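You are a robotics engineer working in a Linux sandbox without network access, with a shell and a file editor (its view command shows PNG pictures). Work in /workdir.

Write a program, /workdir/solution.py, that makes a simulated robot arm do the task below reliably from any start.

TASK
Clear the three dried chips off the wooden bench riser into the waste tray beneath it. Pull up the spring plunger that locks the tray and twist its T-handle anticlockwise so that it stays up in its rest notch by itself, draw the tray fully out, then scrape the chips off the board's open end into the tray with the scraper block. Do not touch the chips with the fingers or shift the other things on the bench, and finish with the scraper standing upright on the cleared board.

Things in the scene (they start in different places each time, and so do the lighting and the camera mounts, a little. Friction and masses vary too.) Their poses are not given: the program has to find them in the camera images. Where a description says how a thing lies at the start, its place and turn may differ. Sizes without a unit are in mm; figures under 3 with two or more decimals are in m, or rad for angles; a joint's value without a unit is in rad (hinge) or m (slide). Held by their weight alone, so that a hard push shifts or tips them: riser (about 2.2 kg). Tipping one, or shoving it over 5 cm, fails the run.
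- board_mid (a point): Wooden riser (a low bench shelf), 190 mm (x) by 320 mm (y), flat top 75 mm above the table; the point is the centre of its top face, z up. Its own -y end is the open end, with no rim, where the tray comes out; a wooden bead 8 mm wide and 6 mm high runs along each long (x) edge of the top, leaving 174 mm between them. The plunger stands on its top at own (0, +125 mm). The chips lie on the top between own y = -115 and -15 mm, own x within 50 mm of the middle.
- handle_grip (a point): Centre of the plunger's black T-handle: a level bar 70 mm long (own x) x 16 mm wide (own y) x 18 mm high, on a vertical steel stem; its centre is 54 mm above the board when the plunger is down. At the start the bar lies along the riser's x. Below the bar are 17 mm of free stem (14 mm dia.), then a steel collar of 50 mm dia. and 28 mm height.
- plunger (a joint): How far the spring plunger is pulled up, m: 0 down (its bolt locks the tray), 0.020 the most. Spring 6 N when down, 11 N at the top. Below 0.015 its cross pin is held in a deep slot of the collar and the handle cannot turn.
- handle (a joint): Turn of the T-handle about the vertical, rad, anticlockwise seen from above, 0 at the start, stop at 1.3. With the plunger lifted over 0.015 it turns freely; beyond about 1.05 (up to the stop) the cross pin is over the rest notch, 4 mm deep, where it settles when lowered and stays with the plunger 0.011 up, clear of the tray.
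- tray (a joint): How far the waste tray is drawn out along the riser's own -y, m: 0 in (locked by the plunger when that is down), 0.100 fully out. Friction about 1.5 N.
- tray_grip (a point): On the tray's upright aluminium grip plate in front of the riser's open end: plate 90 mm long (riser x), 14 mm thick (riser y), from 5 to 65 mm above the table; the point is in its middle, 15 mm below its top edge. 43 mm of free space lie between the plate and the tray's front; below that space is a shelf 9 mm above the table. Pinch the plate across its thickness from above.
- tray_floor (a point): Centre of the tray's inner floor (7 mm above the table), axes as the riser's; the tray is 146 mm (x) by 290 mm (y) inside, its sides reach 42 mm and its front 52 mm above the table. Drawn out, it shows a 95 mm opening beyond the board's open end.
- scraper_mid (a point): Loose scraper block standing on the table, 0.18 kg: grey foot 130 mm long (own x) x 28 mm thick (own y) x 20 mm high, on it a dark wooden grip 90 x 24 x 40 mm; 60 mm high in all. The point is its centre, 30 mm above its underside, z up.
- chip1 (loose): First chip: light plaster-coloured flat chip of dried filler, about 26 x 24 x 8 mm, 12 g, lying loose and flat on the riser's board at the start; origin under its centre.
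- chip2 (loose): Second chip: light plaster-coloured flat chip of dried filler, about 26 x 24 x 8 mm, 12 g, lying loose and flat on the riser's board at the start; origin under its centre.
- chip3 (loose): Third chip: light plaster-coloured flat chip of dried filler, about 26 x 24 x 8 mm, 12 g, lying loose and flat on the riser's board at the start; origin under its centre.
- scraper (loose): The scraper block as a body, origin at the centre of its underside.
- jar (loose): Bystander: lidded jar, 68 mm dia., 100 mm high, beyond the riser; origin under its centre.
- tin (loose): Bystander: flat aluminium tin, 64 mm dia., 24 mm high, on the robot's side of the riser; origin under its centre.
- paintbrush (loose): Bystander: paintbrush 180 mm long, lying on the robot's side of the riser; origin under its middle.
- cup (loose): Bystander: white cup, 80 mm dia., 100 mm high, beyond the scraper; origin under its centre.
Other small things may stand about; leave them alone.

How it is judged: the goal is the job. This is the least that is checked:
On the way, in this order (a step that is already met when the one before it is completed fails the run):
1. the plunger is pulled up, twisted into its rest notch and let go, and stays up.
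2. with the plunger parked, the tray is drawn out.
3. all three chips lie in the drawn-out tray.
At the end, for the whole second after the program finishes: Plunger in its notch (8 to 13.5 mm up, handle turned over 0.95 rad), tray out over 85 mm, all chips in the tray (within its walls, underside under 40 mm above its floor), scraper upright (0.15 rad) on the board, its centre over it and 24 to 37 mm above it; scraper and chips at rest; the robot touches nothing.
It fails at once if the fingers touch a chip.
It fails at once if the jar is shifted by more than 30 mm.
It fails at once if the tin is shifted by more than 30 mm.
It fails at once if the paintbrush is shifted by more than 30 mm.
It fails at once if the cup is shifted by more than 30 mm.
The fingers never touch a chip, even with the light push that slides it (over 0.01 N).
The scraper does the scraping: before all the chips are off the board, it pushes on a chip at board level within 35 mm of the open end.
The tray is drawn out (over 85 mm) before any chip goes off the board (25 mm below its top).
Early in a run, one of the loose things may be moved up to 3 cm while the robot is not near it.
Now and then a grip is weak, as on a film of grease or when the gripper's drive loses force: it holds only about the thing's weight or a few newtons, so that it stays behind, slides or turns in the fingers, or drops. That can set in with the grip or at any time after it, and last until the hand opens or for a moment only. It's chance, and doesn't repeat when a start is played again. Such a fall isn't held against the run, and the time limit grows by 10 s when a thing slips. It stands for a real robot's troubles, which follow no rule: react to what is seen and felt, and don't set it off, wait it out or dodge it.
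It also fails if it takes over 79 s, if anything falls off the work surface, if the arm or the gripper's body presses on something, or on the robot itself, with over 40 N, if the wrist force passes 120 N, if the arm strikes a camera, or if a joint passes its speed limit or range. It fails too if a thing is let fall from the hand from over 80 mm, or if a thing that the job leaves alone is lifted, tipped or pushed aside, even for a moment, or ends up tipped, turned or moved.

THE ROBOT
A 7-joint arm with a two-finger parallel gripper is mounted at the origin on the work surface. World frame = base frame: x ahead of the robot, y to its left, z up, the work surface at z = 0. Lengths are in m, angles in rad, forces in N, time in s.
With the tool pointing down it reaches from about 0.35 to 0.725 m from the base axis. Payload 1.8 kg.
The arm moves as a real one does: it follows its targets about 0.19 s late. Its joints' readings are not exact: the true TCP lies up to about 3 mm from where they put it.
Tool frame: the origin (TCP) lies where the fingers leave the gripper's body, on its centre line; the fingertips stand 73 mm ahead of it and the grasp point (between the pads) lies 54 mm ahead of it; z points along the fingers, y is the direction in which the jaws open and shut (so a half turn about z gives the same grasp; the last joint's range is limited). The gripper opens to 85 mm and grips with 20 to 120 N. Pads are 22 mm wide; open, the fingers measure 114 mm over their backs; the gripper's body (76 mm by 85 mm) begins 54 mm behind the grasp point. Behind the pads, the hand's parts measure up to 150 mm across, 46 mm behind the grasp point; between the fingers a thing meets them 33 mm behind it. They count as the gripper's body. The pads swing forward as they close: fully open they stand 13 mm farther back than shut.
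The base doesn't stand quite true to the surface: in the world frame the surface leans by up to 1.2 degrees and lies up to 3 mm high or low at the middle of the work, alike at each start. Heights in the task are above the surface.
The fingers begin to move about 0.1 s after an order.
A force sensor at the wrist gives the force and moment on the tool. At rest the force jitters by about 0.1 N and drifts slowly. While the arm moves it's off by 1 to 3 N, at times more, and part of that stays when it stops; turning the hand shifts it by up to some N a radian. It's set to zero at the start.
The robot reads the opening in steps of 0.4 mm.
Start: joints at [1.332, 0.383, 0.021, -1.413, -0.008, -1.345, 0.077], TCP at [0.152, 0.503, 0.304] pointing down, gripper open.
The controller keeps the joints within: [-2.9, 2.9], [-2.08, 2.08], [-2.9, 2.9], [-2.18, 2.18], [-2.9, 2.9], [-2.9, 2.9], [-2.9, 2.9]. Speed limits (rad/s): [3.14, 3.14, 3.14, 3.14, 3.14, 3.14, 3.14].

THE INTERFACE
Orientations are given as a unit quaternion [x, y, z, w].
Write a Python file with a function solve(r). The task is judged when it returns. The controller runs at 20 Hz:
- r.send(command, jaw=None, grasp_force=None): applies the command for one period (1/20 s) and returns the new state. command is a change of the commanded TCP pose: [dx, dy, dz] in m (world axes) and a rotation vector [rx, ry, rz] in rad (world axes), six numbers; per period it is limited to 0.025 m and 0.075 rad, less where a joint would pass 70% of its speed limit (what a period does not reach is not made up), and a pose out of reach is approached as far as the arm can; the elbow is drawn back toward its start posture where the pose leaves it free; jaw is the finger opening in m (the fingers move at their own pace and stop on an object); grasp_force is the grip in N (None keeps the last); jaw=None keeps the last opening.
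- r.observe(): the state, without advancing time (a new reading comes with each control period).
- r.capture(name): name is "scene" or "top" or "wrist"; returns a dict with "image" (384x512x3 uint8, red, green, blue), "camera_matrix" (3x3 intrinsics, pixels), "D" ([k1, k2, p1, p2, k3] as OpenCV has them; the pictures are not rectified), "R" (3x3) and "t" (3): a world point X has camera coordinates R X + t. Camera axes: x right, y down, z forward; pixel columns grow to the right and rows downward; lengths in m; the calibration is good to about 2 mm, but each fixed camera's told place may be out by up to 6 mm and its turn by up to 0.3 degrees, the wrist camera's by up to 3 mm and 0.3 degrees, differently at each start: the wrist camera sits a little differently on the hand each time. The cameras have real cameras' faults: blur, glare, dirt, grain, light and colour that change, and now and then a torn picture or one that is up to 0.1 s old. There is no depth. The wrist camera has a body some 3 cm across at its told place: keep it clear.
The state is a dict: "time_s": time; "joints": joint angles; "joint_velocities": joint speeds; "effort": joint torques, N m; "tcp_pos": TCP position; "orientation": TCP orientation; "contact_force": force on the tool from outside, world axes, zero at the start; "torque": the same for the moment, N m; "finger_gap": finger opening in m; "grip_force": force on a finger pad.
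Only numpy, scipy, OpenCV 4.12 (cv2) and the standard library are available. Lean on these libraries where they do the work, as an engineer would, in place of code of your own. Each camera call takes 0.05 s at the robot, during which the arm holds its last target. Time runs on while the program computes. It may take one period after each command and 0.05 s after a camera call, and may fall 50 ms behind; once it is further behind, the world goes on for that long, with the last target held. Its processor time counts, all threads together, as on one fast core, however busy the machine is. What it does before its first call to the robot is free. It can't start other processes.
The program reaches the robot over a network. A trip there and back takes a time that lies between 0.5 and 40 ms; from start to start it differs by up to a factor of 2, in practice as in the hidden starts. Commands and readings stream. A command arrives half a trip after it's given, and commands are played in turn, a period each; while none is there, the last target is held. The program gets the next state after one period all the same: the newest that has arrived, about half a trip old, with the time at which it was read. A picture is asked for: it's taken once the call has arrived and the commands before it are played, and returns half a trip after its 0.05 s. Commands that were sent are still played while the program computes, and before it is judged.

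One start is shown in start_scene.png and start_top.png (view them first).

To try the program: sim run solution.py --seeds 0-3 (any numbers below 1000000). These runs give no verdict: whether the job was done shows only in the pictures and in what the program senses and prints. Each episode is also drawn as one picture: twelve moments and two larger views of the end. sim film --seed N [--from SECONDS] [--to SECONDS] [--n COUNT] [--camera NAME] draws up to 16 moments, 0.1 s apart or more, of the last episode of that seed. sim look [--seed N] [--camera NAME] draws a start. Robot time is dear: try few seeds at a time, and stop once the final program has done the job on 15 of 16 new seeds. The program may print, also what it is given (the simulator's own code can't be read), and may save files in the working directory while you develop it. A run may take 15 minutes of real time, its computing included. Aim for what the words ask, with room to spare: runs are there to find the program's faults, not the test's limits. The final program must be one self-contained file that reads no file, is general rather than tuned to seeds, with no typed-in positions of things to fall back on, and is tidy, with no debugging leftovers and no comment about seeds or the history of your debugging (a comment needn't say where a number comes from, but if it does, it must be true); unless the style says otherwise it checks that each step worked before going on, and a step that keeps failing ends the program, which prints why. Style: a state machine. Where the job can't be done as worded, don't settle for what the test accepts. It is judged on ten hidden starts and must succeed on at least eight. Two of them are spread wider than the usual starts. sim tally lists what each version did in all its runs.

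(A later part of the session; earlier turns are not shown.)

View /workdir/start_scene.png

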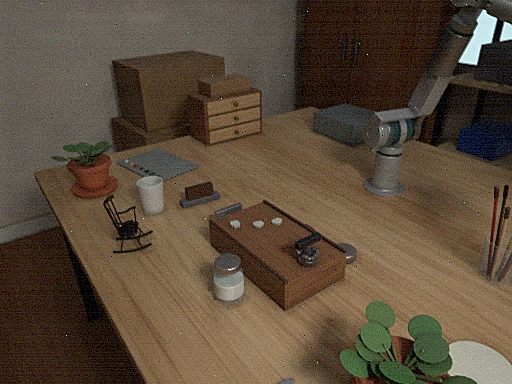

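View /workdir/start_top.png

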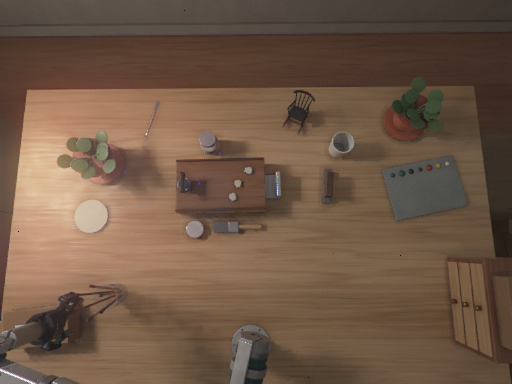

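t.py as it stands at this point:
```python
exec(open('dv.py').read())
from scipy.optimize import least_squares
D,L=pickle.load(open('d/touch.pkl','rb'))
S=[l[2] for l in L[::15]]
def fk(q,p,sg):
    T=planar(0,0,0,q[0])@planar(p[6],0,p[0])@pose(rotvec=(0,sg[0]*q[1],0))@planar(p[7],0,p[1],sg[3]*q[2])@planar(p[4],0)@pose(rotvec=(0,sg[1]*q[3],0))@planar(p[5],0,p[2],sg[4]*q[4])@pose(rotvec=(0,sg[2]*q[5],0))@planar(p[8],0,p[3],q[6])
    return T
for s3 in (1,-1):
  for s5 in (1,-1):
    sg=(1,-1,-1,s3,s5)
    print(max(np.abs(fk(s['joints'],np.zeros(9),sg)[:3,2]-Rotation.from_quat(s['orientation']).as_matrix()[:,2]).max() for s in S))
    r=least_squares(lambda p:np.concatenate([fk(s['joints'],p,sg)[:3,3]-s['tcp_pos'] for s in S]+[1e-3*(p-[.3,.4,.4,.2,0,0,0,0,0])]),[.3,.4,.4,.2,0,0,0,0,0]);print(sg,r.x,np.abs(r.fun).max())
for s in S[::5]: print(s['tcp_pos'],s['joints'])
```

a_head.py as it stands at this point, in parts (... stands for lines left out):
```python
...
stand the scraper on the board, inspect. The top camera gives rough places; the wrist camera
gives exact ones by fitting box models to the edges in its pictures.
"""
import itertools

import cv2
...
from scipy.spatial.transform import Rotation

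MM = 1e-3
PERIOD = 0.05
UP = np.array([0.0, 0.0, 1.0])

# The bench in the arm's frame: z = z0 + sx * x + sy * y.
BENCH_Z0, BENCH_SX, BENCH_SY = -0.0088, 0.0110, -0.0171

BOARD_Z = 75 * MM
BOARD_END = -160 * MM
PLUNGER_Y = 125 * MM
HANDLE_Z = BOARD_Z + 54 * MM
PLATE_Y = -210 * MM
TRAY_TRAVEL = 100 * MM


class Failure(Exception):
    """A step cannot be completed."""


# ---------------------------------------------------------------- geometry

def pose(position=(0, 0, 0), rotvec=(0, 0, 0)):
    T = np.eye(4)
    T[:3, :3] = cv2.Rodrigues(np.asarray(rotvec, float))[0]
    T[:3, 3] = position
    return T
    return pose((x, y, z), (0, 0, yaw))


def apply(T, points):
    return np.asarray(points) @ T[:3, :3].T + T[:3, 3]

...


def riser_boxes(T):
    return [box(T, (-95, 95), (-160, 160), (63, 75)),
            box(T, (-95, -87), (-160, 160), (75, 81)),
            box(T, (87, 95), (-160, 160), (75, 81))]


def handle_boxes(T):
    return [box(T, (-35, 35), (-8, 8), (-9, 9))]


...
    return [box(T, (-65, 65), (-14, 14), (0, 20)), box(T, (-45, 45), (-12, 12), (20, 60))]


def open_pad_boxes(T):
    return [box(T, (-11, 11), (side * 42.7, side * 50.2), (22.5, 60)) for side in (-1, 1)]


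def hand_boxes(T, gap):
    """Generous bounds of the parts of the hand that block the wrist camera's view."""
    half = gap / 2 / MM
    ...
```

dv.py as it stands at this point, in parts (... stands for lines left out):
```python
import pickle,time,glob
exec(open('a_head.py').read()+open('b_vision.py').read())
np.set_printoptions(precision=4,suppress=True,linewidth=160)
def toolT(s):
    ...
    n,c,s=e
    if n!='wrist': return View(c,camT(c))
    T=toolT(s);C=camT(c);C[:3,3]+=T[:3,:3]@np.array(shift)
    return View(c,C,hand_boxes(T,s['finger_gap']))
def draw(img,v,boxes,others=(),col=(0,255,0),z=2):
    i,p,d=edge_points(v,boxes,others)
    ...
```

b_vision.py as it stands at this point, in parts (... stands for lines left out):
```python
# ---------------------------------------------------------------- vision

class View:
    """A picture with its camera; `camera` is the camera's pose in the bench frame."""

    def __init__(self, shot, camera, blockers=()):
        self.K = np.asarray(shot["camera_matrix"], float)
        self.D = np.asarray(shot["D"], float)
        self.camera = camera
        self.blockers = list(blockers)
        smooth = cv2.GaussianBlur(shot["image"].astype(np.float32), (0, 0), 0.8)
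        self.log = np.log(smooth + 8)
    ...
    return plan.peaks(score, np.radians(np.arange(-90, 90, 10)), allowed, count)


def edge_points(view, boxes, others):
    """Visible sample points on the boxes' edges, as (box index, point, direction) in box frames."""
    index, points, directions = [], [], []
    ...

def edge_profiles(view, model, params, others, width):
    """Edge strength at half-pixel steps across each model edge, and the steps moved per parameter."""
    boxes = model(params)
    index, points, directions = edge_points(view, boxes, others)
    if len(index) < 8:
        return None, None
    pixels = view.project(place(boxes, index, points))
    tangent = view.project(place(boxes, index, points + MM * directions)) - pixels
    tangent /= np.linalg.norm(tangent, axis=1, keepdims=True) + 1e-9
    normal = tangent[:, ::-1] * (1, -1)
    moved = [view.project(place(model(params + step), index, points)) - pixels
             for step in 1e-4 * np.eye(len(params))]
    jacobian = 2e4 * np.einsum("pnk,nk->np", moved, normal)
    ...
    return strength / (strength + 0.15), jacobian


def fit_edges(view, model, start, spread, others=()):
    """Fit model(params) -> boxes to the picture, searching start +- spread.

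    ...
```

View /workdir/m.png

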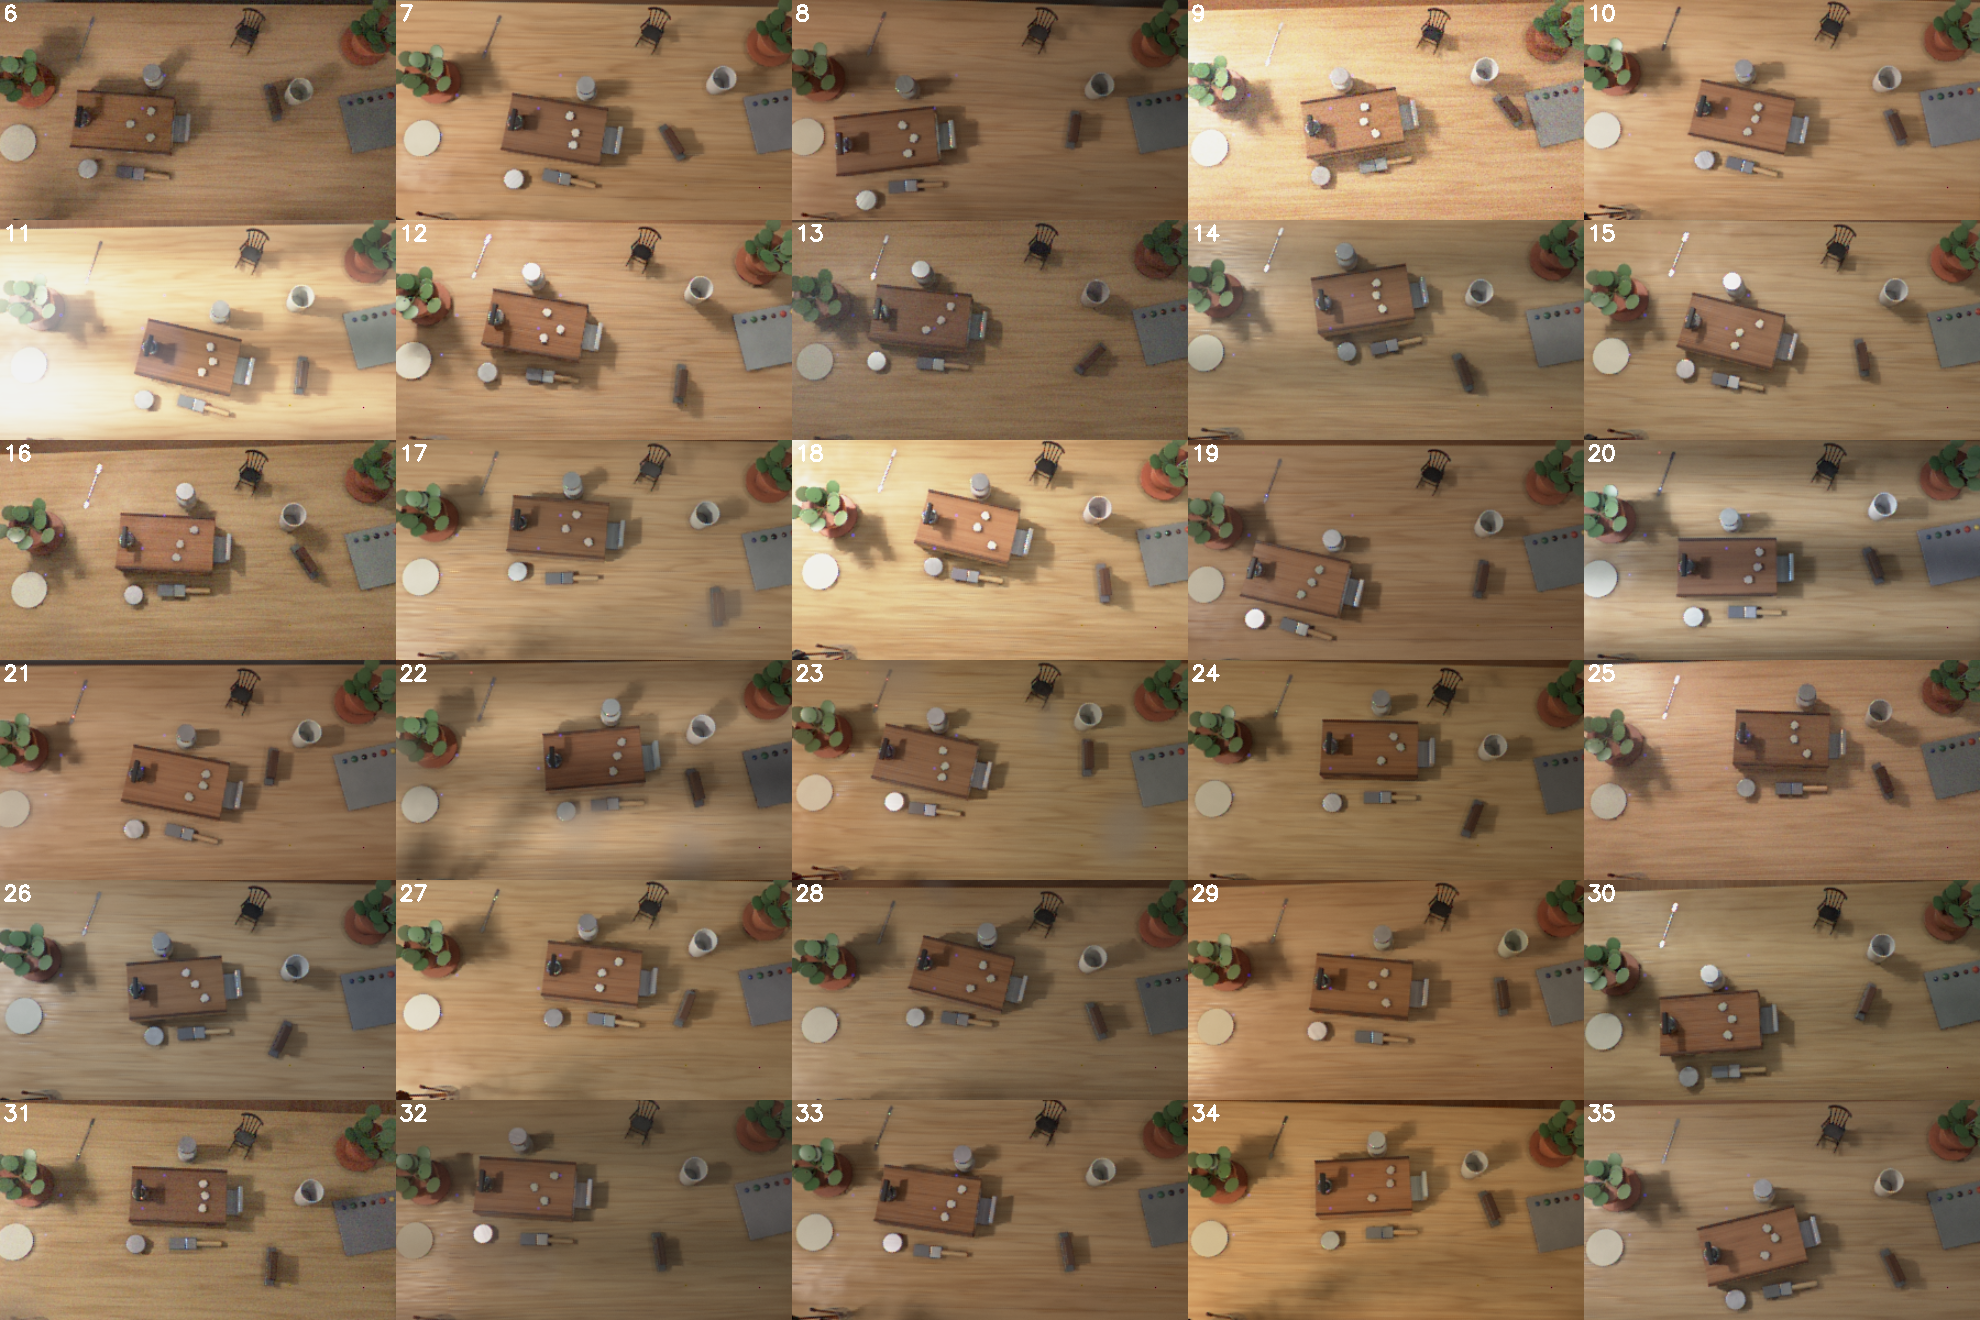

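```bash
cd /workdir; python3 - <<'E'
s=open('a_head.py').read()
s=s.replace("# The bench in the arm's frame: z = z0 + sx * x + sy * y.\nBENCH_Z0, BENCH_SX, BENCH_SY = -0.0088, 0.0110, -0.0171","# The work surface in the arm's frame, z = Z0 + SX x + SY y, measured by touching it.\nBENCH_Z0, BENCH_SX, BENCH_SY = -0.00864, 0.01087, -0.01703")
s=s.replace("(-160, 160), (63, 75))","(-160, 160), (0, 75))").replace("box(T, (-35, 35), (-8, 8), (-9, 9))","box(T, (-34.6, 34.6), (-7.6, 7.6), (-8.5, 8.5))")
a=s.index("def open_pad_boxes");b=s.index("def hand_boxes");s=s[:a]+s[b:]
s=s.replace("PLATE_Y = -210 * MM\nTRAY_TRAVEL = 100 * MM\n","""PLATE_Y = -210 * MM
TRAY_TRAVEL = 100 * MM
GRASP_DEPTH = 54 * MM

LIFT = 18 * MM            # between the top of the slot (15) and the stop (20)
NOTCH_LIFT = 11 * MM
TWIST = 1.2               # between the start of the notch (1.05) and the stop (1.3)
PLATE_GRASP_Z = 55 * MM
SCRAPER_GRASP_Z = 46 * MM
SCRAPER_JAW = 42 * MM
CARRY_Z = 112 * MM        # the carried scraper's underside: above the cup
MAX_ATTEMPTS = 4
""").replace('UP = np.array([0.0, 0.0, 1.0])\n','').replace("PERIOD = 0.05\n","PERIOD = 0.05\nLAG_PERIODS = 4\n")
s=s.replace('''class Failure(Exception):
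    """A step cannot be completed."""
''','''class Setback(Exception):
    """A step did not work; `resume` is the state to go on from, by default the same one."""

    def __init__(self, reason, resume=None):
        super().__init__(reason)
        self.resume = resume
''')
s=s.replace('''def apply(''','''def raised(T, height):
    return planar(0, 0, height) @ T


def apply(''')
s=s.replace('''def box(T''','''def hand_at(T):
    """The tool pose that points down with the grasp point at T and the jaws along T's y."""
    return T @ planar(0, 0, GRASP_DEPTH) @ POINT_DOWN


def box(T''')
s+='''def hand_outline(gap):
    """Points on the outside of the fingers and their links, in the tool frame."""
    half = gap / 2 / MM
    corners = np.array([(11, half + 8, 73), (12, half + 16, 36), (15, half + 33, 27),
                        (15, half + 33, 20), (19, 68, -22), (38, 43, -22)])
    along = np.linspace(0, len(corners) - 1, 21)
    side = np.stack([np.interp(along, range(len(corners)), c) for c in corners.T], axis=1)
    return np.concatenate([side * (sx, sy, 1) for sx in (-1, 0, 1) for sy in (-1, 1)]) * MM


def box_distance(points, boxes):
    return min(np.linalg.norm(np.maximum(np.abs(apply(inv(T), points)) - half, 0), axis=1).min()
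               for T, half in boxes)


def cup_distance(points, centre):
    """Distance from the cup; negative by the depth of the deepest point inside it."""
    outside = np.hypot(*(points[:, :2] - centre).T) - 40 * MM
    return np.maximum(outside, points[:, 2] - 100 * MM).min()


'''
open('a_head.py','w').write(s)

s=open('b_vision.py').read()
a=s.index("def fit_edges")
s=s[:a]+'''def fit_edges(views, model, start, spread, others=()):
    """Fit model(params, view) -> boxes to the pictures, searching start +- spread.

    Returns the parameters and the share of the visible model edge that lies on a picture edge.
    """
    params, spread = np.array(start, float), np.array(spread, float)

    def profiles(width):
        parts = [edge_profiles(view, model, params, others, width) for view in views]
        return [np.concatenate(part) for part in zip(*parts)]

    strength, jacobian = profiles(100)
    if len(strength) < 15:
        return params, 0.0
    steps = np.ceil(spread * np.sqrt((jacobian ** 2).mean(axis=0)) / 2)
    steps = np.floor(steps * min(1, (8000 / np.prod(2 * steps + 1)) ** (1 / len(steps)))).astype(int)
    grid = np.stack(np.meshgrid(*(np.arange(-n, n + 1) * s / max(n, 1)
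                                  for n, s in zip(steps, spread))), axis=-1).reshape(-1, len(params))
    shifts = np.clip(grid @ jacobian.T + 100.5, 0, 200).astype(np.intp)
    params += grid[strength[np.arange(len(strength)), shifts].sum(axis=1).argmax()]

    for width in (8, 6, 4):
        strength, jacobian = profiles(width)
        if len(strength) < 15:
            return params, 0.0
        rows = np.arange(len(strength))
        peak = strength[:, 1:-1].argmax(axis=1) + 1
        low, mid, high = (strength[rows, peak + k] for k in (-1, 0, 1))
        found = (mid > 0.3) & (mid >= low) & (mid >= high)
        offset = peak - width + 0.5 * (low - high) / np.minimum(low - 2 * mid + high, -1e-6)
        change = np.zeros(len(params))
        for _ in range(4):
            weight = found * mid / (1 + ((offset - jacobian @ change) / 1.5) ** 2)
            weighted = jacobian.T * weight
            change = np.linalg.solve(weighted @ jacobian + np.diag(4 / spread ** 2), weighted @ offset)
        params += change
    return params, float(np.mean(found & (np.abs(offset - jacobian @ change) < 2.5)))


def best_fit(view, model, starts, spread, others=()):
    fits = [fit_edges([view], model, start, spread, others) for start in starts]
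    return max(fits, key=lambda fit: fit[1])


def chip_cells(plan):
    """Centres of the plan's cells that show chips: patches much greyer and lighter than the wood."""
    grey = plan.grey - np.median(plan.grey[plan.seen])
    light = np.median(plan.dark[plan.seen]) - plan.dark
    mask = (plan.seen & (grey > 0.25) & (light > 0.1)).astype(np.uint8)
    mask = cv2.morphologyEx(mask, cv2.MORPH_OPEN, np.ones((5, 5), np.uint8)) > 0
    return np.stack([plan.x[mask], plan.y[mask]], axis=1)


'''
s=s.replace("boxes = model(params)\n    index, points, directions = edge_points(view, boxes, others)\n    if len(index) < 8:\n        return None, None","boxes = model(params, view)\n    index, points, directions = edge_points(view, boxes, others)\n    if not len(index):\n        return np.zeros((0, 2 * width + 1)), np.zeros((0, len(params)))")
s=s.replace("model(params + step)","model(params + step, view)")
s=s.replace('''def edge_points''','''def rough_cup(plan, allowed):
    """The cup's (x, y): a light grey disc."""
    layer = plan.grey - 0.3 * plan.dark
    disc = [(-34, 34, -18, 18), (-18, 18, -34, 34), (-27, 27, -27, 27)]
    sides = [(-30, 30, 50, 70), (-30, 30, -70, -50), (50, 70, -30, 30), (-70, -50, -30, 30)]
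    return np.array(plan.peaks(lambda yaw: plan.contrast(layer, yaw, disc, sides), [0], allowed, 1)[0][:2])


def edge_points''')
s=s.replace('''    def __init__(self, shot, camera, blockers=()):''','''    def __init__(self, shot, camera, tool=None, blockers=()):''').replace("        self.camera = camera\n","        self.camera, self.tool = camera, tool\n").replace('''"""A picture with its camera; `camera` is the camera's pose in the bench frame."""''','''"""A picture, the pose of its camera and, for the wrist camera, that of the tool."""''')
open('b_vision.py','w').write(s)
E
cat > c_arm.py <<'E'
# ---------------------------------------------------------------- arm

class Arm:
    """Smooth, force-guarded tool motions and pictures, in the bench frame."""

    def __init__(self, robot):
        self.robot = robot
        self.state = robot.observe()
        self.target = self.tool
        self.camera_shift = np.zeros(3)     # true less told place of the wrist camera, tool axes

    @property
    def tool(self):
        turn = Rotation.from_quat(self.state["orientation"]).as_rotvec()
        return inv(BENCH) @ pose(self.state["tcp_pos"], turn)

    @property
    def force(self):
        return np.asarray(self.state["contact_force"]) @ BENCH[:3, :3]

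    @property
    def gap(self):
        return self.state["finger_gap"]

    def shift(self, before, after, gain=1.0, **gripper):
        """For one period, change the commanded pose by a share of the way between two poses."""
        change = np.array([after[:3, 3] - before[:3, 3], rotvec_of(after @ inv(before))])
        self.state = self.robot.send(gain * (change @ BENCH[:3, :3].T).ravel(), **gripper)

    def step(self, target, **gripper):
        self.shift(self.target, target, **gripper)
        self.target = target

    def wait(self, seconds):
        for _ in range(round(seconds / PERIOD)):
            self.step(self.target)

    def mean_force(self, seconds=0.15):
        readings = []
        for _ in range(round(seconds / PERIOD)):
            self.step(self.target)
            readings.append(self.force)
        return np.mean(readings, axis=0)

    def path(self, goals, speed, turn_rate):
        """Poses, one per period, through the goals, with eased ends and rounded corners."""
        back = inv(self.target)
        knots = np.array([[*T[:3, 3], *rotvec_of(T @ back)] for T in (self.target, *goals)])
        legs = np.diff(knots, axis=0)
        spans = np.maximum(np.linalg.norm(legs[:, :3], axis=1) / speed,
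                           np.linalg.norm(legs[:, 3:], axis=1) / turn_rate)
        times = np.concatenate([[0], np.cumsum(spans + 1e-6)]) / PERIOD
        ease = 6 if speed > 0.1 else 3
        ticks = np.arange(2 - ease, np.ceil(times[-1]) + ease)
        rows = np.transpose([np.convolve(np.interp(ticks, times, k), np.ones(ease) / ease, "valid")
                             for k in knots.T])
        start = pose(rotvec=rotvec_of(self.target))
        return [pose(row[:3], row[3:]) @ start for row in rows]

    def move(self, *goals, speed=0.3, turn_rate=1.1, until=None, limit=15.0, **gripper):
        """Move through the goals; stop there and return True as soon as until() holds."""
        unloaded = self.force
        poses = self.path(goals, speed, turn_rate)
        for target in poses + poses[-1:] * (LAG_PERIODS if until else 0):
            self.step(target, **gripper)
            if np.linalg.norm(self.force - unloaded) > limit:
                self.halt()
                raise Setback("the hand ran into something")
            if until and until():
                self.halt()
                return True
        return False

    def halt(self):
        """Draw the target back to where the tool is."""
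        for target in self.path([self.tool], 0.4, 1.2):
            self.step(target)

    def settle(self, tolerance=0.7 * MM):
        """Let the tool come to rest and take out the offset that is left."""
        self.wait(0.35)
        for _ in range(3):
            error = self.target @ inv(self.tool)
            if (np.linalg.norm(self.target[:3, 3] - self.tool[:3, 3]) < tolerance
                    and np.linalg.norm(rotvec_of(error)) < 0.005):
                return
            gain = min(0.8, 20 * MM / np.linalg.norm(self.target[:3, 3] - self.tool[:3, 3]))
            self.shift(self.tool, self.target, gain)
            self.wait(0.3)

    def jaws(self, opening, grip=None):
        """Order an opening, wait until the fingers stop, and return their gap."""
        gaps = []
        while len(gaps) < 6 or (abs(gaps[-1] - gaps[-3]) > 0.3 * MM and len(gaps) < 40):
            self.step(self.target, jaw=opening, grasp_force=grip)
            gaps.append(self.gap)
        return self.gap

    def look(self, name):
        shot = self.robot.capture(name)
        self.state = self.robot.observe()
        to_camera = np.eye(4)
        to_camera[:3, :3], to_camera[:3, 3] = shot["R"], shot["t"]
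        camera = inv(to_camera @ BENCH)
        if name != "wrist":
            return View(shot, camera)
        tool = self.tool
        camera[:3, 3] += tool[:3, :3] @ self.camera_shift
        return View(shot, camera, tool, hand_boxes(tool, self.gap))

    def look_from(self, spot, height, **gripper):
        """A wrist picture from the given height over a spot, or as near as the arm reaches."""
        x, y = spot[:2, 3] * min(1, (0.83 - 0.43 * height) / np.hypot(*spot[:2, 3]))
        goal = planar(x, y, height, yaw_of(spot)) @ POINT_DOWN
        rise = max(0, min(height, 0.24) - self.target[2, 3])
        if rise > 0:
            self.move(raised(self.target, rise))
        self.move(goal, speed=0.35, **gripper)
        self.settle(3 * MM)
        return self.look("wrist")


E
cat > d_job.py <<'E'
# ---------------------------------------------------------------- the job

class Job:
    """The states; each does one step, checks it and returns the next state."""

    def __init__(self, robot):
        self.arm = Arm(robot)
        self.riser = None
        self.lift, self.twist = 0.0, 0.0    # of the plunger
        self.travel = 0.0                   # of the tray
        self.chips = None                   # cells that chips cover, in the riser's frame
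        self.scraper = None                 # where it stands, or was last known
        self.cup = None
        self.grip = None                    # the tool's pose in the held scraper's frame

    def run(self):
        state, setbacks = self.survey, collections.Counter()
        while state:
            try:
                state = state()
            except Setback as setback:
                name = state.__name__
                setbacks[name] += 1
                print(f"{self.arm.state['time_s']:.1f} s, {name}: {setback}")
                if setbacks[name] >= MAX_ATTEMPTS:
                    print(f"Stopping: {name} failed {MAX_ATTEMPTS} times, lastly because {setback}.")
                    return
                state = setback.resume or state
        print("Done: plunger parked, tray out, chips in the tray, scraper standing on the board.")

    # ---- measurements

    def handle_pose(self, lift, twist):
        return self.riser @ planar(0, PLUNGER_Y, HANDLE_Z + lift, twist)

    def plate_pose(self, travel):
        return self.riser @ planar(0, PLATE_Y - travel)

    def measure_riser(self, view, spread):
        start = (*self.riser[:2, 3], yaw_of(self.riser))
        (x, y, yaw), quality = fit_edges([view], lambda p, _: riser_boxes(planar(p[0], p[1], 0, p[2])),
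                                         start, (spread, spread, 4 * spread))
        print('DBG riser', (x, y, yaw), quality)
        if quality < 0.4:
            raise Setback("the riser is not seen where it should be")
        self.riser = planar(x, y, 0, yaw)

    def measure_handle(self, view):
        starts = [(6 * MM, twist) for twist in np.arange(0, 1.35, 0.15)]
        (lift, twist), quality = best_fit(view, lambda p, _: handle_boxes(self.handle_pose(*p)),
                                          starts, (9 * MM, 0.1))
        print('DBG handle', lift, twist, quality)
        if quality < 0.45:
            raise Setback("the handle is not seen")
        self.twist = twist
        self.lift = 0.0 if twist < 0.1 else np.clip(lift, NOTCH_LIFT, 15 * MM)
        return twist > 1.08 and 6 * MM < lift < 16 * MM

    def measure_tray(self, view):
        starts = np.arange(0, 101, 20)[:, None] * MM
        (travel,), quality = best_fit(view, lambda p, _: plate_boxes(self.plate_pose(p[0])),
                                      starts, (12 * MM,), riser_boxes(self.riser))
        print('DBG tray', travel, quality)
        if quality < 0.35:
            raise Setback("the tray's grip plate is not seen")
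        self.travel = travel

    def measure_chips(self, view):
        plan = Plan(view, self.riser @ planar(0, 0, BOARD_Z + 6 * MM), (-86 * MM, 86 * MM),
                    (BOARD_END + 2 * MM, 70 * MM), 2 * MM)
        self.chips = chip_cells(plan)
        print('DBG chips', len(self.chips) * 4, self.chips.min(0, initial=1), self.chips.max(0, initial=-1))

    def measure_bench(self):
        """Rough places of the scraper and the cup, from the top camera."""
        top = self.arm.look("top")

        def plan_at(height):
            plan = Plan(top, planar(0, 0, height), (0.15, 0.95), (-0.7, 0.2), 5 * MM)
            own = apply(inv(self.riser), np.stack([plan.x, plan.y, 0 * plan.x], axis=-1))
            beyond_plate = own[..., 1] < PLATE_Y - 40 * MM
            return plan, beyond_plate, np.hypot(plan.x, plan.y)

        plan, allowed, reach = plan_at(45 * MM)
        x, y, yaw = rough_scrapers(plan, allowed & (reach > 0.33) & (reach < 0.78), 1)[0]
        self.scraper = planar(x, y, 0, yaw)
        plan, allowed, reach = plan_at(75 * MM)
        self.cup = rough_cup(plan, allowed & (reach > 0.45) & (reach < 0.9))
        print('DBG bench', x, y, yaw, self.cup)

    def measure_scraper(self, view):
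        """Find the scraper standing on the table or the board, near its last known place."""
        x0, y0 = self.scraper[:2, 3]
        fits = []
        for height in (0.0, BOARD_Z):
            plan = Plan(view, planar(0, 0, height + 45 * MM), (x0 - 0.18, x0 + 0.18),
                        (y0 - 0.18, y0 + 0.18), 4 * MM)
            own = apply(inv(self.riser), np.stack([plan.x, plan.y, 0 * plan.x], axis=-1))
            on_board = (np.abs(own[..., 0]) < 95 * MM) & (np.abs(own[..., 1]) < -BOARD_END)
            allowed = (on_board == (height > 0)) & plan.seen & (np.hypot(plan.x - x0, plan.y - y0) < 0.1)
            for start in rough_scrapers(plan, allowed, 2) if allowed.any() else ():
                def model(p, _):
                    return scraper_boxes(planar(p[0], p[1], height, p[2]))
                start, _ = fit_edges([view], model, start, (16 * MM, 16 * MM, 0.15))
                (x, y, yaw), quality = fit_edges([view], model, start, (6 * MM, 6 * MM, 0.04))
                fits.append((quality, planar(x, y, height, fold(yaw))))
        quality, found = max(fits, key=lambda fit: fit[0], default=(0, None))
        print('DBG scraper', [(round(q, 2), T[:3, 3], yaw_of(T)) for q, T in fits])
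        if quality < 0.55:
            raise Setback("the scraper is not seen standing upright")
        self.scraper = found

    def held_pose(self):
        return self.arm.tool @ inv(self.grip)

    def lost_scraper(self):
        return self.arm.gap < 20 * MM

    def sits_in_hand(self):
        """Whether the wrist camera shows the scraper in the fingers as it was gripped."""
        view = self.arm.look("wrist")
        held = view.tool @ inv(self.grip) @ planar(0, 0, SCRAPER_GRASP_Z)
        (_, _, drop, tilt), quality = fit_edges(
            [view], lambda p, _: scraper_boxes(held @ pose(p[:3], (0, p[3], 0)) @ planar(0, 0, -SCRAPER_GRASP_Z)),
            np.zeros(4), (3 * MM, 1.5 * MM, 6 * MM, 0.1))
        print('DBG inhand', _, drop, tilt, quality)
        return True

    # ---- planning

    def plan_grip(self):
        """The plainest grip on the scraper that keeps the hand clear of the cup and the tray."""
        outline = hand_outline(SCRAPER_JAW)
        obstacles = plate_boxes(self.plate_pose(self.travel)) + riser_boxes(self.riser)[:1]
        options = []
        for along, lean in itertools.product((0, -15, 15, -30, 30), (0, -0.3, 0.3, -0.55)):
            grip = hand_at(pose((along * MM, 0, SCRAPER_GRASP_Z), (0, lean, 0)))
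            points = apply(self.scraper @ grip, outline)
            room = min(cup_distance(points, self.cup) - 6 * MM, box_distance(points, obstacles), 10 * MM)
            options.append((room / MM - abs(along) / 30 - 4 * abs(lean), grip))
        print('DBG grip', [round(o[0], 1) for o in options])
        return max(options, key=lambda option: option[0])[1]

    def scraper_blocks_tray(self):
        lane = [box(self.riser, (-45, 45), (-350, -160), (0, 65))]
        axis = np.linspace((-55 * MM, 0, 0), (55 * MM, 0, 0), 12)
        print('DBG lane', box_distance(apply(self.scraper, axis), lane))
        return box_distance(apply(self.scraper, axis), lane) < 30 * MM

    def stroke(self):
        """The scraper's poses at the ends of a stroke that brings the chips over the tray's middle."""
        low, high = self.chips.min(axis=0), self.chips.max(axis=0)
        middle = np.clip((low[0] + high[0]) / 2, -14 * MM, 14 * MM)
        behind = min(high[1] + 26 * MM, 52 * MM)
        return (self.riser @ planar(middle, behind, BOARD_Z),
                self.riser @ planar(0, BOARD_END + 11 * MM, BOARD_Z))

    # ---- states

    def survey(self):
        """Find the riser; two views a turn apart also show how the wrist camera sits."""
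        arm = self.arm
        x, y, yaw = rough_riser(arm.look("top"))
        self.riser = planar(x, y, 0, yaw)
        arm.camera_shift = np.zeros(3)
        arm.move(raised(arm.target, max(0, 0.35 - arm.target[2, 3])))
        views = []
        for twist in (TWIST, 0):
            views.append(arm.look_from(self.handle_pose(0, twist) @ planar(-15 * MM, 0), 0.29))
            self.measure_riser(views[-1], 25 * MM if twist else 10 * MM)

        def model(p, view):
            riser = planar(*-view.tool[:3, :3] @ p[3:]) @ planar(p[0], p[1], 0, p[2])
            return riser_boxes(riser) + handle_boxes(riser @ planar(0, PLUNGER_Y, HANDLE_Z))

        params = (*self.riser[:2, 3], yaw_of(self.riser), 0, 0, 0)
        for spread in (3 * MM, 1.5 * MM):
            params, quality = fit_edges(views, model, params, (spread, spread, 2 * spread, spread, spread, spread))
        print('DBG survey', params, quality)
        if quality < 0.5 or np.abs(params[3:]).max() > 7 * MM:
            raise Setback("the two views of the riser disagree")
        self.riser = planar(params[0], params[1], 0, params[2])
        arm.camera_shift = params[3:]
        return self.park_plunger

    def park_plunger(self):
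        """Grip the handle, pull it up, twist it and lower it into its notch."""
        arm = self.arm
        grasp = hand_at(self.handle_pose(self.lift + 2 * MM, self.twist))
        try:
            arm.move(raised(grasp, 45 * MM), jaw=45 * MM)
            arm.move(grasp, speed=0.1, limit=10)
            arm.settle()
            unloaded = arm.mean_force()[2]
            if not 12 * MM < arm.jaws(0, 60) < 20 * MM:
                raise Setback("the fingers missed the handle")
            self.pull_and_twist(unloaded)
        except Setback as setback:
            raise Setback(str(setback), self.check_plunger)
        return self.check_plunger

    def pull_and_twist(self, unloaded):
        arm = self.arm
        base = raised(arm.target, -self.lift)
        top = arm.tool[2, 3] - self.lift + LIFT
        sag = 0.0

        def follow(twist):
            """One period at this twist, making up for the arm's give under the spring."""
            nonlocal sag
            sag = np.clip(sag + 0.12 * (top - arm.tool[2, 3]), -2 * MM, 5 * MM)
            arm.step(raised(base, LIFT + sag) @ planar(0, 0, 0, self.twist - twist))

        arm.move(raised(base, LIFT), speed=0.03, limit=20)
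        arm.wait(0.15)
        for _ in range(20):
            follow(self.twist)
            if arm.tool[2, 3] > top - 0.6 * MM:
                break
        print('DBG pull', arm.force - (0, 0, unloaded), sag, arm.tool[2, 3] - top)
        try:
            if unloaded - arm.force[2] < 7:
                raise Setback("the handle slipped out of the grip")
            free = arm.state["torque"][2]
            for share in np.minimum(np.arange(1, 44) / 38, 1):
                follow(self.twist + (TWIST - self.twist) * (1 - np.cos(np.pi * share)) / 2)
                if abs(arm.state["torque"][2] - free) > 0.6:
                    arm.halt()
                    raise Setback("the handle does not turn")
            print('DBG twisted', arm.force - (0, 0, unloaded), sag, arm.tool[2, 3] - top)
        except Setback:
            arm.jaws(45 * MM)
            raise
        arm.move(raised(arm.target, NOTCH_LIFT - LIFT - sag), speed=0.02, limit=25)
        arm.wait(0.2)
        print('DBG lowered', arm.force - (0, 0, unloaded), arm.tool[2, 3] - top)

    def check_plunger(self):
        """Let go, and see whether the handle stays up and turned."""
        arm = self.arm
        arm.jaws(45 * MM)
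        view = arm.look_from(arm.target @ POINT_DOWN, 0.27, jaw=85 * MM)
        self.measure_riser(view, 8 * MM)
        if not self.measure_handle(view):
            raise Setback("the plunger is not in its notch", self.park_plunger)
        self.measure_bench()
        return self.check_tray

    def check_tray(self):
        """Look at the open end: the chips, and how far the tray is out."""
        spot = self.riser @ planar(-15 * MM, -130 * MM - 0.8 * self.travel)
        view = self.arm.look_from(spot, 0.31, jaw=85 * MM)
        self.measure_riser(view, 6 * MM)
        self.measure_tray(view)
        if self.chips is None:
            self.measure_chips(view)
            if len(self.chips) < 200:
                self.chips = None
                raise Setback("the chips are not seen")
        if self.travel > TRAY_TRAVEL - 4 * MM or self.scraper_blocks_tray():
            return self.grip_scraper
        return self.draw_tray

    def draw_tray(self):
        arm = self.arm
        grasp = hand_at(raised(self.plate_pose(self.travel), PLATE_GRASP_Z))
        end = hand_at(raised(self.plate_pose(TRAY_TRAVEL), PLATE_GRASP_Z))
        try:
            arm.move(raised(grasp, 55 * MM), jaw=32 * MM)
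            arm.move(grasp, speed=0.1, limit=10)
            arm.settle()
            if not 10 * MM < arm.jaws(0, 40) < 18 * MM:
                raise Setback("the fingers missed the grip plate")
            unloaded = arm.mean_force()

            def resists():
                return (arm.force - unloaded) @ self.riser[:3, 1] > 5.5

            if not arm.move(end @ planar(0, -8 * MM), speed=0.08, until=resists):
                arm.move(end @ planar(0, 3 * MM), speed=0.015, until=resists)
            self.travel = PLATE_Y - apply(inv(self.riser), arm.tool[:3, 3])[1]
            print('DBG drawn', self.travel, arm.force - unloaded)
            if self.travel < TRAY_TRAVEL - 4 * MM:
                raise Setback("the tray sticks")
        except Setback as setback:
            raise Setback(str(setback), self.check_tray)
        finally:
            arm.jaws(30 * MM)
        return self.check_tray

    def grip_scraper(self):
        """Find the scraper, grip it and lift it a little to see that it comes along."""
        arm = self.arm
        self.measure_scraper(arm.look_from(self.scraper, self.scraper[2, 3] + 0.25, jaw=85 * MM))
        self.grip = self.plan_grip()
        grasp = self.scraper @ self.grip
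        try:
            arm.move(raised(grasp, 70 * MM), jaw=SCRAPER_JAW)
            arm.move(grasp, speed=0.1, limit=10)
            arm.settle()
            if not 21 * MM < arm.jaws(0, 80) < 27 * MM:
                raise Setback("the fingers missed the scraper")
            arm.move(raised(grasp, 12 * MM), speed=0.06)
            arm.wait(0.25)
            if not self.sits_in_hand():
                arm.move(grasp, speed=0.06)
                raise Setback("the scraper slipped in the fingers")
        except Setback:
            arm.jaws(SCRAPER_JAW)
            raise
        return self.carry_scraper

    def carry_scraper(self):
        """Bring the scraper down on the board behind the chips."""
        arm = self.arm
        here, (start, _) = arm.target @ inv(self.grip), self.stroke()
        route = [raised(here, CARRY_Z - here[2, 3]), raised(start, CARRY_Z - BOARD_Z), raised(start, 14 * MM)]
        if arm.move(*(T @ self.grip for T in route), speed=0.2, until=self.lost_scraper):
            x, y = self.held_pose()[:2, 3]
            self.scraper = planar(x, y, 0, yaw_of(self.held_pose()))
            raise Setback("the scraper fell", self.grip_scraper)
        arm.settle()
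        self.sits_in_hand()
        height = self.touch_down()
        print('DBG touchdown', height)
        if abs(height) > 2.5 * MM:
            raise Setback("the scraper has shifted in the fingers", self.stand_scraper)
        return self.scrape if self.travel > TRAY_TRAVEL - 4 * MM else self.stand_scraper

    def touch_down(self):
        """Lower the scraper until it bears on the board; returns its supposed height there."""
        arm = self.arm
        unloaded = arm.mean_force()[2]
        above = (arm.target @ inv(self.grip))[2, 3] - BOARD_Z
        arm.move(raised(arm.target, -above - 4 * MM), speed=0.018, until=lambda: arm.force[2] - unloaded > 2.5)
        return self.held_pose()[2, 3] - BOARD_Z

    def scrape(self):
        """Push the chips over the open end, and slide the scraper back."""
        arm = self.arm
        start, end = (raised(T, 0.8 * MM) @ self.grip for T in self.stroke())
        try:
            arm.move(start, speed=0.02)
            arm.move(end, speed=0.06, limit=10)
            arm.wait(0.4)
            arm.move(self.riser @ planar(0, -60 * MM, BOARD_Z + 2 * MM) @ self.grip, speed=0.1, limit=10)
        except Setback as setback:
            raise Setback(str(setback), self.stand_scraper)
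        return self.stand_scraper

    def stand_scraper(self):
        arm = self.arm
        arm.wait(0.2)
        self.touch_down()
        self.scraper = planar(*self.held_pose()[:2, 3], BOARD_Z, yaw_of(self.held_pose()))
        arm.jaws(SCRAPER_JAW)
        return self.inspect if self.travel > TRAY_TRAVEL - 4 * MM else self.check_tray

    def inspect(self):
        """Check that the board is clear, the chips are in the tray and the scraper stands."""
        view = self.arm.look_from(self.riser @ planar(-15 * MM, -170 * MM), 0.33, jaw=85 * MM)
        self.measure_riser(view, 6 * MM)
        self.measure_tray(view)
        self.measure_scraper(view)
        view.blockers += [(T, half + 3 * MM) for T, half in scraper_boxes(self.scraper)]
        self.measure_chips(view)
        if len(self.chips):
            raise Setback("a chip is still on the board", self.grip_scraper)
        return None


def solve(r):
    Job(r).run()
E
sed -i 's/^import itertools/import collections\nimport itertools/' a_head.py
cat > wrap.py <<'E'

import pickle, os, traceback
np.set_printoptions(precision=4,suppress=True,linewidth=200,legacy='1.25')
_solve=solve
_print=print
class W:
    def __init__(s,r): s.r=r; s.D=[]; s.L=[]; s.t=0
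    def observe(s): return s.r.observe()
    def send(s,c,**k):
        st=s.r.send(c,**k); s.L.append((np.array(c),k,st)); s.t=st['time_s']; return st
    def capture(s,n):
        c=s.r.capture(n); s.D.append((n,c,s.r.observe())); return c
def solve(r):
    global print
    w=W(r); log=[]
    def fm(x):
        if isinstance(x,float): return f'{x:.4f}'
        if isinstance(x,(tuple,list)): return '('+' '.join(map(fm,x))+')'
        return str(x)
    def print(*a): m=f'[{w.t:.1f} #{len(w.D)-1}] '+' '.join(map(fm,a)); log.append(m); _print(m)
    try: _solve(w)
    except Exception: _print(traceback.format_exc())
    n=len([f for f in os.listdir('d') if f.startswith('r')])
    pickle.dump((w.D,w.L,log),open(f'd/r{n}.pkl','wb')); _print('saved',n)
E
cat > build.sh <<'E'
cat a_head.py b_vision.py c_arm.py d_job.py > full.py
cat full.py wrap.py > dev.py
grep -v "print('DBG" full.py > solution.py
E
sh build.sh
sed -i 's/return View(c,C,hand_boxes/return View(c,C,T,hand_boxes/' dv.py
cat > t.py <<'E'
exec(open('dv.py').read())
D=pickle.load(open('d/a0.pkl','rb')); c=dict(D[0][1]); ims=[]
for i in range(6,36):
    c['image']=cv2.imread(f'd/look{i}.png')[...,::-1].copy(); top=View(c,camT(c))
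    x,y,yaw=rough_riser(top); R=planar(x,y,0,yaw)
    def plan_at(height):
            plan = Plan(top, planar(0, 0, height), (0.15, 0.95), (-0.7, 0.2), 5 * MM)
            own = apply(inv(R), np.stack([plan.x, plan.y, 0 * plan.x], axis=-1))
            return plan, own[..., 1] < PLATE_Y - 40 * MM, np.hypot(plan.x, plan.y)
    plan, allowed, reach = plan_at(45 * MM)
    x,y,yaw = rough_scrapers(plan, allowed & (reach > 0.33) & (reach < 0.78), 1)[0]; S=planar(x,y,0,yaw)
    plan, allowed, reach = plan_at(75 * MM)
    cup = rough_cup(plan, allowed & (reach > 0.45) & (reach < 0.9))
    im=big(('',c),2);draw(im,top,riser_boxes(R));draw(im,top,scraper_boxes(S))
    a=np.arange(0,6.3,.3)
    for u in top.project(np.c_[cup[0]+.04*np.cos(a),cup[1]+.04*np.sin(a),0*a+.1]): cv2.circle(im,(int(u[0]*2+1),int(u[1]*2+1)),2,(0,0,255),-1)
    ims.append(cv2.resize(im[170:570,200:860],None,fx=.6,fy=.6,interpolation=cv2.INTER_AREA))
    axis = np.linspace((-55 * MM, 0, 0), (55 * MM, 0, 0), 12)
    print(i,apply(inv(R),S[:3,3])[:2],round(box_distance(apply(S,axis),[box(R, (-45, 45), (-317, -160), (0, 65))]),3),'cup in scr',apply(inv(S),[*cup,0])[:2],'cup in riser',apply(inv(R),[*cup,0])[:2])
tile(ims,5)
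E
python3 t.py
```

View /workdir/m.png

```text
6 [ 0.0992 -0.4863] 0.177 cup in scr [ 0.0116 -0.0782] cup in riser [ 0.1293 -0.5593]
7 [ 0.0069 -0.3797] 0.029 cup in scr [ 0.095  -0.2454] cup in riser [ 0.2329 -0.5146]
8 [-0.0019 -0.6144] 0.284 cup in scr [ 0.1477 -0.0603] cup in riser [ 0.1269 -0.7086]
9 [-0.0311 -0.5157] 0.17 cup in scr [ 0.1478 -0.0261] cup in riser [ 0.1081 -0.4595]
10 [ 0.0733 -0.4987] 0.17 cup in scr [ 0.1559 -0.0248] cup in riser [ 0.2187 -0.4371]
11 [ 0.0179 -0.3775] 0.06 cup in scr [0.252  0.0394] cup in riser [ 0.2684 -0.3294]
12 [-0.0925 -0.4981] 0.179 cup in scr [ 0.3174 -0.0151] cup in riser [ 0.2253 -0.5021]
13 [-0.0536 -0.567 ] 0.219 cup in scr [0.1535 0.1518] cup in riser [ 0.1621 -0.5569]
14 [-0.2874 -0.2918] 0.189 cup in scr [ 0.2208 -0.1389] cup in riser [-0.0425 -0.3818]
15 [ 0.0109 -0.4312] 0.095 cup in scr [ 0.1926 -0.1457] cup in riser [ 0.2441 -0.4941]
16 [-0.0166 -0.4503] 0.103 cup in scr [ 0.1449 -0.049 ] cup in riser [ 0.1309 -0.4099]
17 [ 0.0085 -0.251 ] 0.0 cup in scr [ 0.2328 -0.0767] cup in riser [ 0.0752 -0.4869]
18 [-0.082  -0.4703] 0.142 cup in scr [0.24  0.015] cup in riser [ 0.1496 -0.4058]
19 [ 0.3086 -0.6582] 0.403 cup in scr [0.0854 0.032 ] cup in riser [ 0.3046 -0.5671]
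20 [ 0.009 -0.476] 0.141 cup in scr [ 0.1713 -0.0996] cup in riser [ 0.204 -0.511]
21 [ 0.1247 -0.2935] 0.025 cup in scr [ 0.1185 -0.0959] cup in riser [ 0.2465 -0.3852]
22 [-0.1153 -0.3298] 0.017 cup in scr [ 0.1918 -0.0643] cup in riser [ 0.0821 -0.3736]
23 [ 0.1242 -0.5216] 0.208 cup in scr [0.128  0.0226] cup in riser [ 0.2513 -0.4946]
24 [-0.227 -0.336] 0.136 cup in scr [0.2512 0.0116] cup in riser [ 0.013 -0.411]
25 [-0.1142 -0.3458] 0.02 cup in scr [ 0.2272 -0.0774] cup in riser [ 0.1249 -0.3241]
26 [-0.1842 -0.3259] 0.102 cup in scr [0.2285 0.0742] cup in riser [ 0.0468 -0.3922]
27 [-0.0992 -0.3157] 0.014 cup in scr [0.229  0.0142] cup in riser [ 0.1248 -0.3652]
28 [-0.0656 -0.4658] 0.12 cup in scr [ 0.199  -0.0671] cup in riser [ 0.1388 -0.4173]
29 [ 0.0045 -0.4658] 0.146 cup in scr [ 0.18 -0.05] cup in riser [ 0.1876 -0.5031]
30 [ 0.0362 -0.5138] 0.174 cup in scr [0.1815 0.0129] cup in riser [ 0.2073 -0.5759]
31 [ 0.0227 -0.5117] 0.14 cup in scr [ 0.0872 -0.0049] cup in riser [ 0.0368 -0.4255]
32 [-0.1769 -0.4524] 0.145 cup in scr [ 0.241  -0.1593] cup in riser [ 0.0955 -0.5487]
33 [-0.1077 -0.4696] 0.136 cup in scr [ 0.2442 -0.17  ] cup in riser [ 0.1771 -0.5558]
34 [-0.0981 -0.4132] 0.081 cup in scr [ 0.1563 -0.009 ] cup in riser [ 0.0547 -0.3787]
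35 [-0.1647 -0.4332] 0.127 cup in scr [ 0.2708 -0.1039] cup in riser [ 0.118  -0.4984]
```

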